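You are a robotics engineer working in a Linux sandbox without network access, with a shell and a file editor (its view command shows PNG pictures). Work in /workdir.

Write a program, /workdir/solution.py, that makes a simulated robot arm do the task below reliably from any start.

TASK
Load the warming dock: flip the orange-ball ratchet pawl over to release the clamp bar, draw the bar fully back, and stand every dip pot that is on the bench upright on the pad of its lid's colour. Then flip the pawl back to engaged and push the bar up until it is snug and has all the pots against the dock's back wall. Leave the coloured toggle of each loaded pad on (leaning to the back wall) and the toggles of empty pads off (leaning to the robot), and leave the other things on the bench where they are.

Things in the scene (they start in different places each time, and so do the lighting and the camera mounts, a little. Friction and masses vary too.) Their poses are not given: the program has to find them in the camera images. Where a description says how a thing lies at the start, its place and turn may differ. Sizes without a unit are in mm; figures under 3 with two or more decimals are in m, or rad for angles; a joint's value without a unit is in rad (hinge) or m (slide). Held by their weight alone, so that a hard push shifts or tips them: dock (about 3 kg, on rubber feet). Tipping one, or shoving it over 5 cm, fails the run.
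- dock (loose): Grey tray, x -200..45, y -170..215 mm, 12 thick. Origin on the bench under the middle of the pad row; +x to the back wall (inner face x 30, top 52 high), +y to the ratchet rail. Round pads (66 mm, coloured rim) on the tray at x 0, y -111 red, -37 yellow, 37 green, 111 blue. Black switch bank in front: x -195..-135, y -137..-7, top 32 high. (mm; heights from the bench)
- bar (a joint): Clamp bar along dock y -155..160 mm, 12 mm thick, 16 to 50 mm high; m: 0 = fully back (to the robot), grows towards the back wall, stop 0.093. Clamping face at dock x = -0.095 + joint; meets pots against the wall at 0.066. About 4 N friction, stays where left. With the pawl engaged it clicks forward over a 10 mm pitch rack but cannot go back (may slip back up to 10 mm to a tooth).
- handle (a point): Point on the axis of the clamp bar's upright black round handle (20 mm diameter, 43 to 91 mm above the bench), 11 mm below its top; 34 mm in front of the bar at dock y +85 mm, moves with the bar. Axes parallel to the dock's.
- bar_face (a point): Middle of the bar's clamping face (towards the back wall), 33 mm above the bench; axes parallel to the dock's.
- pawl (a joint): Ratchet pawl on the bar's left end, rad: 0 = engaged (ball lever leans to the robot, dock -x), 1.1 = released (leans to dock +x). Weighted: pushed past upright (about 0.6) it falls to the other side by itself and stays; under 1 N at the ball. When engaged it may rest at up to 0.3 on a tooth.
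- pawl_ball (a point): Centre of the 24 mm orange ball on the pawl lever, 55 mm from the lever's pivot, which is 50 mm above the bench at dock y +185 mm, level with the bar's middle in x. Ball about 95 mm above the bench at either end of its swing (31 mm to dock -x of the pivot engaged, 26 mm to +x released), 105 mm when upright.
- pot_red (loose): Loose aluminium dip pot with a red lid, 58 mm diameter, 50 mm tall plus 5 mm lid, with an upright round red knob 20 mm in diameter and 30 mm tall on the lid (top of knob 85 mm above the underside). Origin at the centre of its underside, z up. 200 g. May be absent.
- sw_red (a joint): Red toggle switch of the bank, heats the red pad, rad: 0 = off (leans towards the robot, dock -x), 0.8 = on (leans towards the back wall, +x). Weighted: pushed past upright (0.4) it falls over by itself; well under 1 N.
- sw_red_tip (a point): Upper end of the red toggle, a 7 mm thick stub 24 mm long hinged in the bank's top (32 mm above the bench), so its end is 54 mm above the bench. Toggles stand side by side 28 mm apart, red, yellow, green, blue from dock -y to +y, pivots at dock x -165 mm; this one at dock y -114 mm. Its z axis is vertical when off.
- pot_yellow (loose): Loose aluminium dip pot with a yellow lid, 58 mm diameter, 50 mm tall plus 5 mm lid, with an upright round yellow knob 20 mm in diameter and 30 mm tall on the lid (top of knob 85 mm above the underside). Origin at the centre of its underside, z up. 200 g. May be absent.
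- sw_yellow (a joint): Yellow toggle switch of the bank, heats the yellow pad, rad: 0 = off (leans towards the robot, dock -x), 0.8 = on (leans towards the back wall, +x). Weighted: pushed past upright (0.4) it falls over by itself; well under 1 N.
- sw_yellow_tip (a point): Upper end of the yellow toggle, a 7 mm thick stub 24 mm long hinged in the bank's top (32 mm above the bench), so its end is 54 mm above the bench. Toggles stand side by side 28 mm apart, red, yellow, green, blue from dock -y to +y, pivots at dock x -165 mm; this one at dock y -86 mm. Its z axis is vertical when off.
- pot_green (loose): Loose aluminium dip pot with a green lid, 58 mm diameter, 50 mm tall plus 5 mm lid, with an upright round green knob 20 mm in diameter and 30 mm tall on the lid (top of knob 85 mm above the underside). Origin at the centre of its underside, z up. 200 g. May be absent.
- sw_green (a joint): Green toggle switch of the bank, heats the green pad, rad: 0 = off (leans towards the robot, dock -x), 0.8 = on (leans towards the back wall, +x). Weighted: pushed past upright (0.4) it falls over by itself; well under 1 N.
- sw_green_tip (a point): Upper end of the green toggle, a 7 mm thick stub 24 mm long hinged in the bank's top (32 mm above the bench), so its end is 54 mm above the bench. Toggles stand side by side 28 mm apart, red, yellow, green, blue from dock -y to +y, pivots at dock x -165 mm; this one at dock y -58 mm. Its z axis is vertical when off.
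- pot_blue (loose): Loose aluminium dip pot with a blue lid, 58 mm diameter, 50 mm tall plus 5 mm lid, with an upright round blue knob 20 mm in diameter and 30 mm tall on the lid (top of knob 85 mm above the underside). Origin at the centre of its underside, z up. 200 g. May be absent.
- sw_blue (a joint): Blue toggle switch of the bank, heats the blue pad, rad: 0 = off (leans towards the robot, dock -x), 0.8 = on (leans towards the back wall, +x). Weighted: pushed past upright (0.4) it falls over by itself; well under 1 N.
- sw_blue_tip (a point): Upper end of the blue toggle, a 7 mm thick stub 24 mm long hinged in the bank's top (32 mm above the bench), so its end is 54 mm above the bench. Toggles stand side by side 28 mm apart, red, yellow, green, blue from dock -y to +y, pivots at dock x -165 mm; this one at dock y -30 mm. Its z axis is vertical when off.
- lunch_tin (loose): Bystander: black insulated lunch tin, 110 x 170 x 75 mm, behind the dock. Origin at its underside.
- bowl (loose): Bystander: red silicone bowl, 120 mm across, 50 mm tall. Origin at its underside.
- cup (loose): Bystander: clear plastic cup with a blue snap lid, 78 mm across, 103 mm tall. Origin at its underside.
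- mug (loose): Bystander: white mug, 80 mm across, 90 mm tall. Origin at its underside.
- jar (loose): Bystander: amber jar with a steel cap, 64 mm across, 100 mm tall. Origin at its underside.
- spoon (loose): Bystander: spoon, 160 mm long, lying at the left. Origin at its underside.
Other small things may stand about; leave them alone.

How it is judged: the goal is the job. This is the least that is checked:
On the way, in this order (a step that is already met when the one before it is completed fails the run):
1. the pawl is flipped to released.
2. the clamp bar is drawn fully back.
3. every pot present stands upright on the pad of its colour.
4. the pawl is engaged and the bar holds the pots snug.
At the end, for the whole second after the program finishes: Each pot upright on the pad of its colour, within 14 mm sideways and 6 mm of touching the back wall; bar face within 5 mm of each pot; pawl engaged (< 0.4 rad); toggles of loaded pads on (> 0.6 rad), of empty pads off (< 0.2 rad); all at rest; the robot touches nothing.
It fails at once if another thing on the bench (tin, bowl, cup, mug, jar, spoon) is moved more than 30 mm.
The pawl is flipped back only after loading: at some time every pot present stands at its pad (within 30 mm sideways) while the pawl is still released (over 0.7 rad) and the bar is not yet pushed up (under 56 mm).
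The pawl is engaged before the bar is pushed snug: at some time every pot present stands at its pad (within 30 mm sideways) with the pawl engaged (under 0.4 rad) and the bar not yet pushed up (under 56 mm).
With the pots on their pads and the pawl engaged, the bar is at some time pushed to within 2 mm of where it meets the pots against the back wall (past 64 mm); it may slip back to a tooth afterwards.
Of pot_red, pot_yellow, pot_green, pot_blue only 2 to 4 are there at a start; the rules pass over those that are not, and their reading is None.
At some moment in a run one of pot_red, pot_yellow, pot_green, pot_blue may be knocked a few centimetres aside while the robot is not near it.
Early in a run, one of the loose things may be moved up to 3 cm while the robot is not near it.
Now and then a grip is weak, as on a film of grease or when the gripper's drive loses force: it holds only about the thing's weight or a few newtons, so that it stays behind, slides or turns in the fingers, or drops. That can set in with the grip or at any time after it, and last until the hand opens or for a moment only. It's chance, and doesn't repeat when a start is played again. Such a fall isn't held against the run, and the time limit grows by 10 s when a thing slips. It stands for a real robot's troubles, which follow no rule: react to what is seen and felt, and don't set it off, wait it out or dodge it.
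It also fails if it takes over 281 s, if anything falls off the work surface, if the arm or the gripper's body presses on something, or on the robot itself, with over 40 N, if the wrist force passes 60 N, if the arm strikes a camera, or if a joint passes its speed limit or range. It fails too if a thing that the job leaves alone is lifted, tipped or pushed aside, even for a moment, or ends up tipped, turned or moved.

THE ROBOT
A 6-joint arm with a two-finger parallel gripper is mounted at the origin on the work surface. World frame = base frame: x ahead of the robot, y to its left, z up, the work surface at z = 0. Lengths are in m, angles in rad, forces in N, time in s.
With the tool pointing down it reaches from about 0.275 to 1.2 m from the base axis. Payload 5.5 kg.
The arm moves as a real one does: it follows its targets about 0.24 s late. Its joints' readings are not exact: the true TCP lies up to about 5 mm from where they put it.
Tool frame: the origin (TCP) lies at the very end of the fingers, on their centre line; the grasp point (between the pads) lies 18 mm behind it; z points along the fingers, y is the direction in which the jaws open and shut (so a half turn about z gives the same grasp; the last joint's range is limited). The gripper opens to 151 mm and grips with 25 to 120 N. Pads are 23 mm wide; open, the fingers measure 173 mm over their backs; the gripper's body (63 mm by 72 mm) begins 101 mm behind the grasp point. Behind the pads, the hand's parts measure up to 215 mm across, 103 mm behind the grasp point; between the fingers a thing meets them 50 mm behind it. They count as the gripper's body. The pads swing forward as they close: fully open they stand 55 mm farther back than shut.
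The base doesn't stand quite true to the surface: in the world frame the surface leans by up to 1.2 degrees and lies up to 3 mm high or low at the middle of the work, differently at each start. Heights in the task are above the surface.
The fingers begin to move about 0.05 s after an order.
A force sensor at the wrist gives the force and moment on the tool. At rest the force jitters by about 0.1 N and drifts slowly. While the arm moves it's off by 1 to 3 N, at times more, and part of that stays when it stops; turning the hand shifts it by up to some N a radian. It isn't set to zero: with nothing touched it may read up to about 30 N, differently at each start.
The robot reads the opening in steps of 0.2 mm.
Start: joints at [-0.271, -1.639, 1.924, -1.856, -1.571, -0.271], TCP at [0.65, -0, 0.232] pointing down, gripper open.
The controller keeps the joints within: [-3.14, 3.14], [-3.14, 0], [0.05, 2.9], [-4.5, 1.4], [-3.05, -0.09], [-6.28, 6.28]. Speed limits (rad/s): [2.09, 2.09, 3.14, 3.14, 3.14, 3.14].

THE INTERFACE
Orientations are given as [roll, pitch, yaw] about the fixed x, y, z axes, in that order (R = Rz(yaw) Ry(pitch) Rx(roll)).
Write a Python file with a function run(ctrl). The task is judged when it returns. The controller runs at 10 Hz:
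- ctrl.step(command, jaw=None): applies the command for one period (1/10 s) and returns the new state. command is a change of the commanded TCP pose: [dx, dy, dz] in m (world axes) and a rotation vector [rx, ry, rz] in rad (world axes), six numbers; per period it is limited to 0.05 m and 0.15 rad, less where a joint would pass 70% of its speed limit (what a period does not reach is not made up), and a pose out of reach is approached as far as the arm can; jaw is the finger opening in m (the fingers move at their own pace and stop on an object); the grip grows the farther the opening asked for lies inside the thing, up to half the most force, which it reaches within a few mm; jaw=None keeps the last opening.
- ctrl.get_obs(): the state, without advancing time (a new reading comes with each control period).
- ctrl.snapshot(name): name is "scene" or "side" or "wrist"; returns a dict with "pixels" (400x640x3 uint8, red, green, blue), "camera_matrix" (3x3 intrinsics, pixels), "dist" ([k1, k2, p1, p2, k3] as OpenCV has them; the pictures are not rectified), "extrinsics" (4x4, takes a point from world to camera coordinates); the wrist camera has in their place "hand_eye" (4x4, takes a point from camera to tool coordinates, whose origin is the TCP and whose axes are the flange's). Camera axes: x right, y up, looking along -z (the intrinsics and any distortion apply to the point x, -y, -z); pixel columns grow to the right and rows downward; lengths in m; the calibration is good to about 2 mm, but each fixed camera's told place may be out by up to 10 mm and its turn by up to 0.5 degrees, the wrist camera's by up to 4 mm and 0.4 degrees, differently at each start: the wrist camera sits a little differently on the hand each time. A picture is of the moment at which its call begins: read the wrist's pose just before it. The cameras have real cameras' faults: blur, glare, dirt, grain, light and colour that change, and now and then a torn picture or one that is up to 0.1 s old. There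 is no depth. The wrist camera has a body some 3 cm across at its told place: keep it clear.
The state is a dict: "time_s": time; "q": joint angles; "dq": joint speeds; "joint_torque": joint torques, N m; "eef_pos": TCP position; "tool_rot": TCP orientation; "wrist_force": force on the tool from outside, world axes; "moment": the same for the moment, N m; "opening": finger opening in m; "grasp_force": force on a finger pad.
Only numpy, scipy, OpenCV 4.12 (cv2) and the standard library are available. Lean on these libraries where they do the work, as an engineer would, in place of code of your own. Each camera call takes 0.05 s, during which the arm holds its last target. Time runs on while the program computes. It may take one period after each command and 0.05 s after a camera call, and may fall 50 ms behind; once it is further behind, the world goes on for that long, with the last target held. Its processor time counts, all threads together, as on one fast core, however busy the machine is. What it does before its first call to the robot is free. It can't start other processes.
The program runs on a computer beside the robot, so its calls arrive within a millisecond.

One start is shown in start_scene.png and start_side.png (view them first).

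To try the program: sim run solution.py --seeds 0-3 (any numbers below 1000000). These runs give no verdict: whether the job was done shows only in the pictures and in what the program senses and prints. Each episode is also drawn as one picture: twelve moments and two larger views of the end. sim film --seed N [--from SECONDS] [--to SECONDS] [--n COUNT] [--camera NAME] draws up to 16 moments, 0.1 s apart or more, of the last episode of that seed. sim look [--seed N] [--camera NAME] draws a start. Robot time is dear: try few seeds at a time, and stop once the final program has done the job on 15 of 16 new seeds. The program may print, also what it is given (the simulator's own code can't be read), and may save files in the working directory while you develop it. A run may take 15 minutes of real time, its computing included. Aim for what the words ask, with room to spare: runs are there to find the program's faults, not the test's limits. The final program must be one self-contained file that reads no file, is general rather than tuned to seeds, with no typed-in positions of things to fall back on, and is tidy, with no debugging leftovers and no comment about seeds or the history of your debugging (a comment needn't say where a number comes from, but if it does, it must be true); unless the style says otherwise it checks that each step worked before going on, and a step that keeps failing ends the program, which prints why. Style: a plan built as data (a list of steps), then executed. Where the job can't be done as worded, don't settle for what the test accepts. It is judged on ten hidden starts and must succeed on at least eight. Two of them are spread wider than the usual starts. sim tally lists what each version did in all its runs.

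View /workdir/start_scene.png

View /workdir/start_side.png

```bash
cd /workdir; ls -la; sim --help; sim run --help; sim look --help; sim film --help; nproc; python3 -V
```

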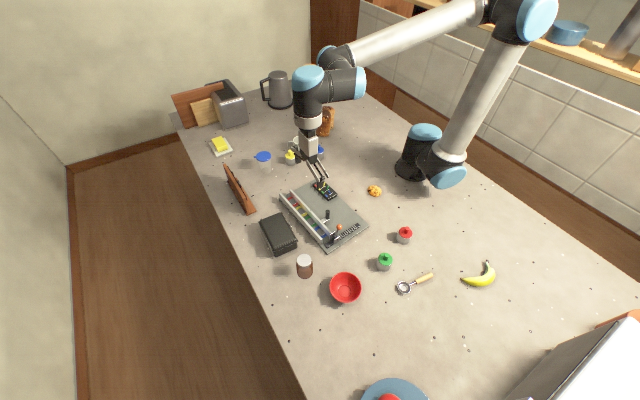

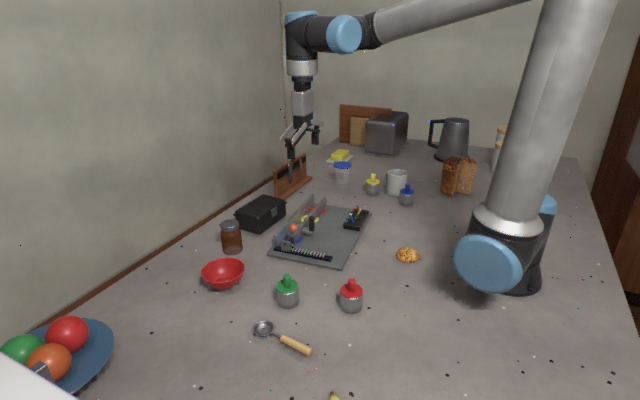

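```text
total 688
drwxr-xr-x  3 agent agent   4096 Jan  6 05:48 .
drwxr-xr-x 23 root  root    4096 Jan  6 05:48 ..
drwxr-xr-x  2 agent agent   4096 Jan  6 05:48 pics
-rw-r--r--  1 agent agent 383086 Jan  1  1970 start_scene.png
-rw-r--r--  1 agent agent 303844 Jan  1  1970 start_side.png
usage: sim [-h] {run,look,film,tally} ...

positional arguments:
  {run,look,film,tally}

options:
  -h, --help            show this help message and exit
usage: sim run [-h] [--seeds SEEDS] [--film] program

positional arguments:
  program

options:
  -h, --help     show this help message and exit
  --seeds SEEDS
  --film
usage: sim look [-h] [--seed SEED] [--camera CAMERA]

options:
  -h, --help       show this help message and exit
  --seed SEED
  --camera CAMERA
usage: sim film [-h] [--seed SEED] [--from START] [--to STOP] [--n N]
                [--camera CAMERA]

options:
  -h, --help       show this help message and exit
  --seed SEED
  --from START
  --to STOP
  --n N
  --camera CAMERA
4
Python 3.13.15
```

```bash
cd /workdir; for s in 1 2 3 4 5 6; do sim look --seed $s --camera scene; done; sim look --seed 1 --camera wrist; ls pics; python3 -c "import matplotlib; print(1)"; python3 -c "import cv2,scipy; print(cv2.__version__,scipy.__version__)"
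```

```text
picture: /workdir/pics/look_1.png
picture: /workdir/pics/look_2.png
picture: /workdir/pics/look_3.png
picture: /workdir/pics/look_4.png
picture: /workdir/pics/look_5.png
picture: /workdir/pics/look_6.png
picture: /workdir/pics/look_7.png
look_1.png
look_2.png
look_3.png
look_4.png
look_5.png
look_6.png
look_7.png
4.12.0 1.16.1
Traceback (most recent call last):
  File "<string>", line 1, in <module>
    import matplotlib; print(1)
    ^^^^^^^^^^^^^^^^^
ModuleNotFoundError: No module named 'matplotlib'
```

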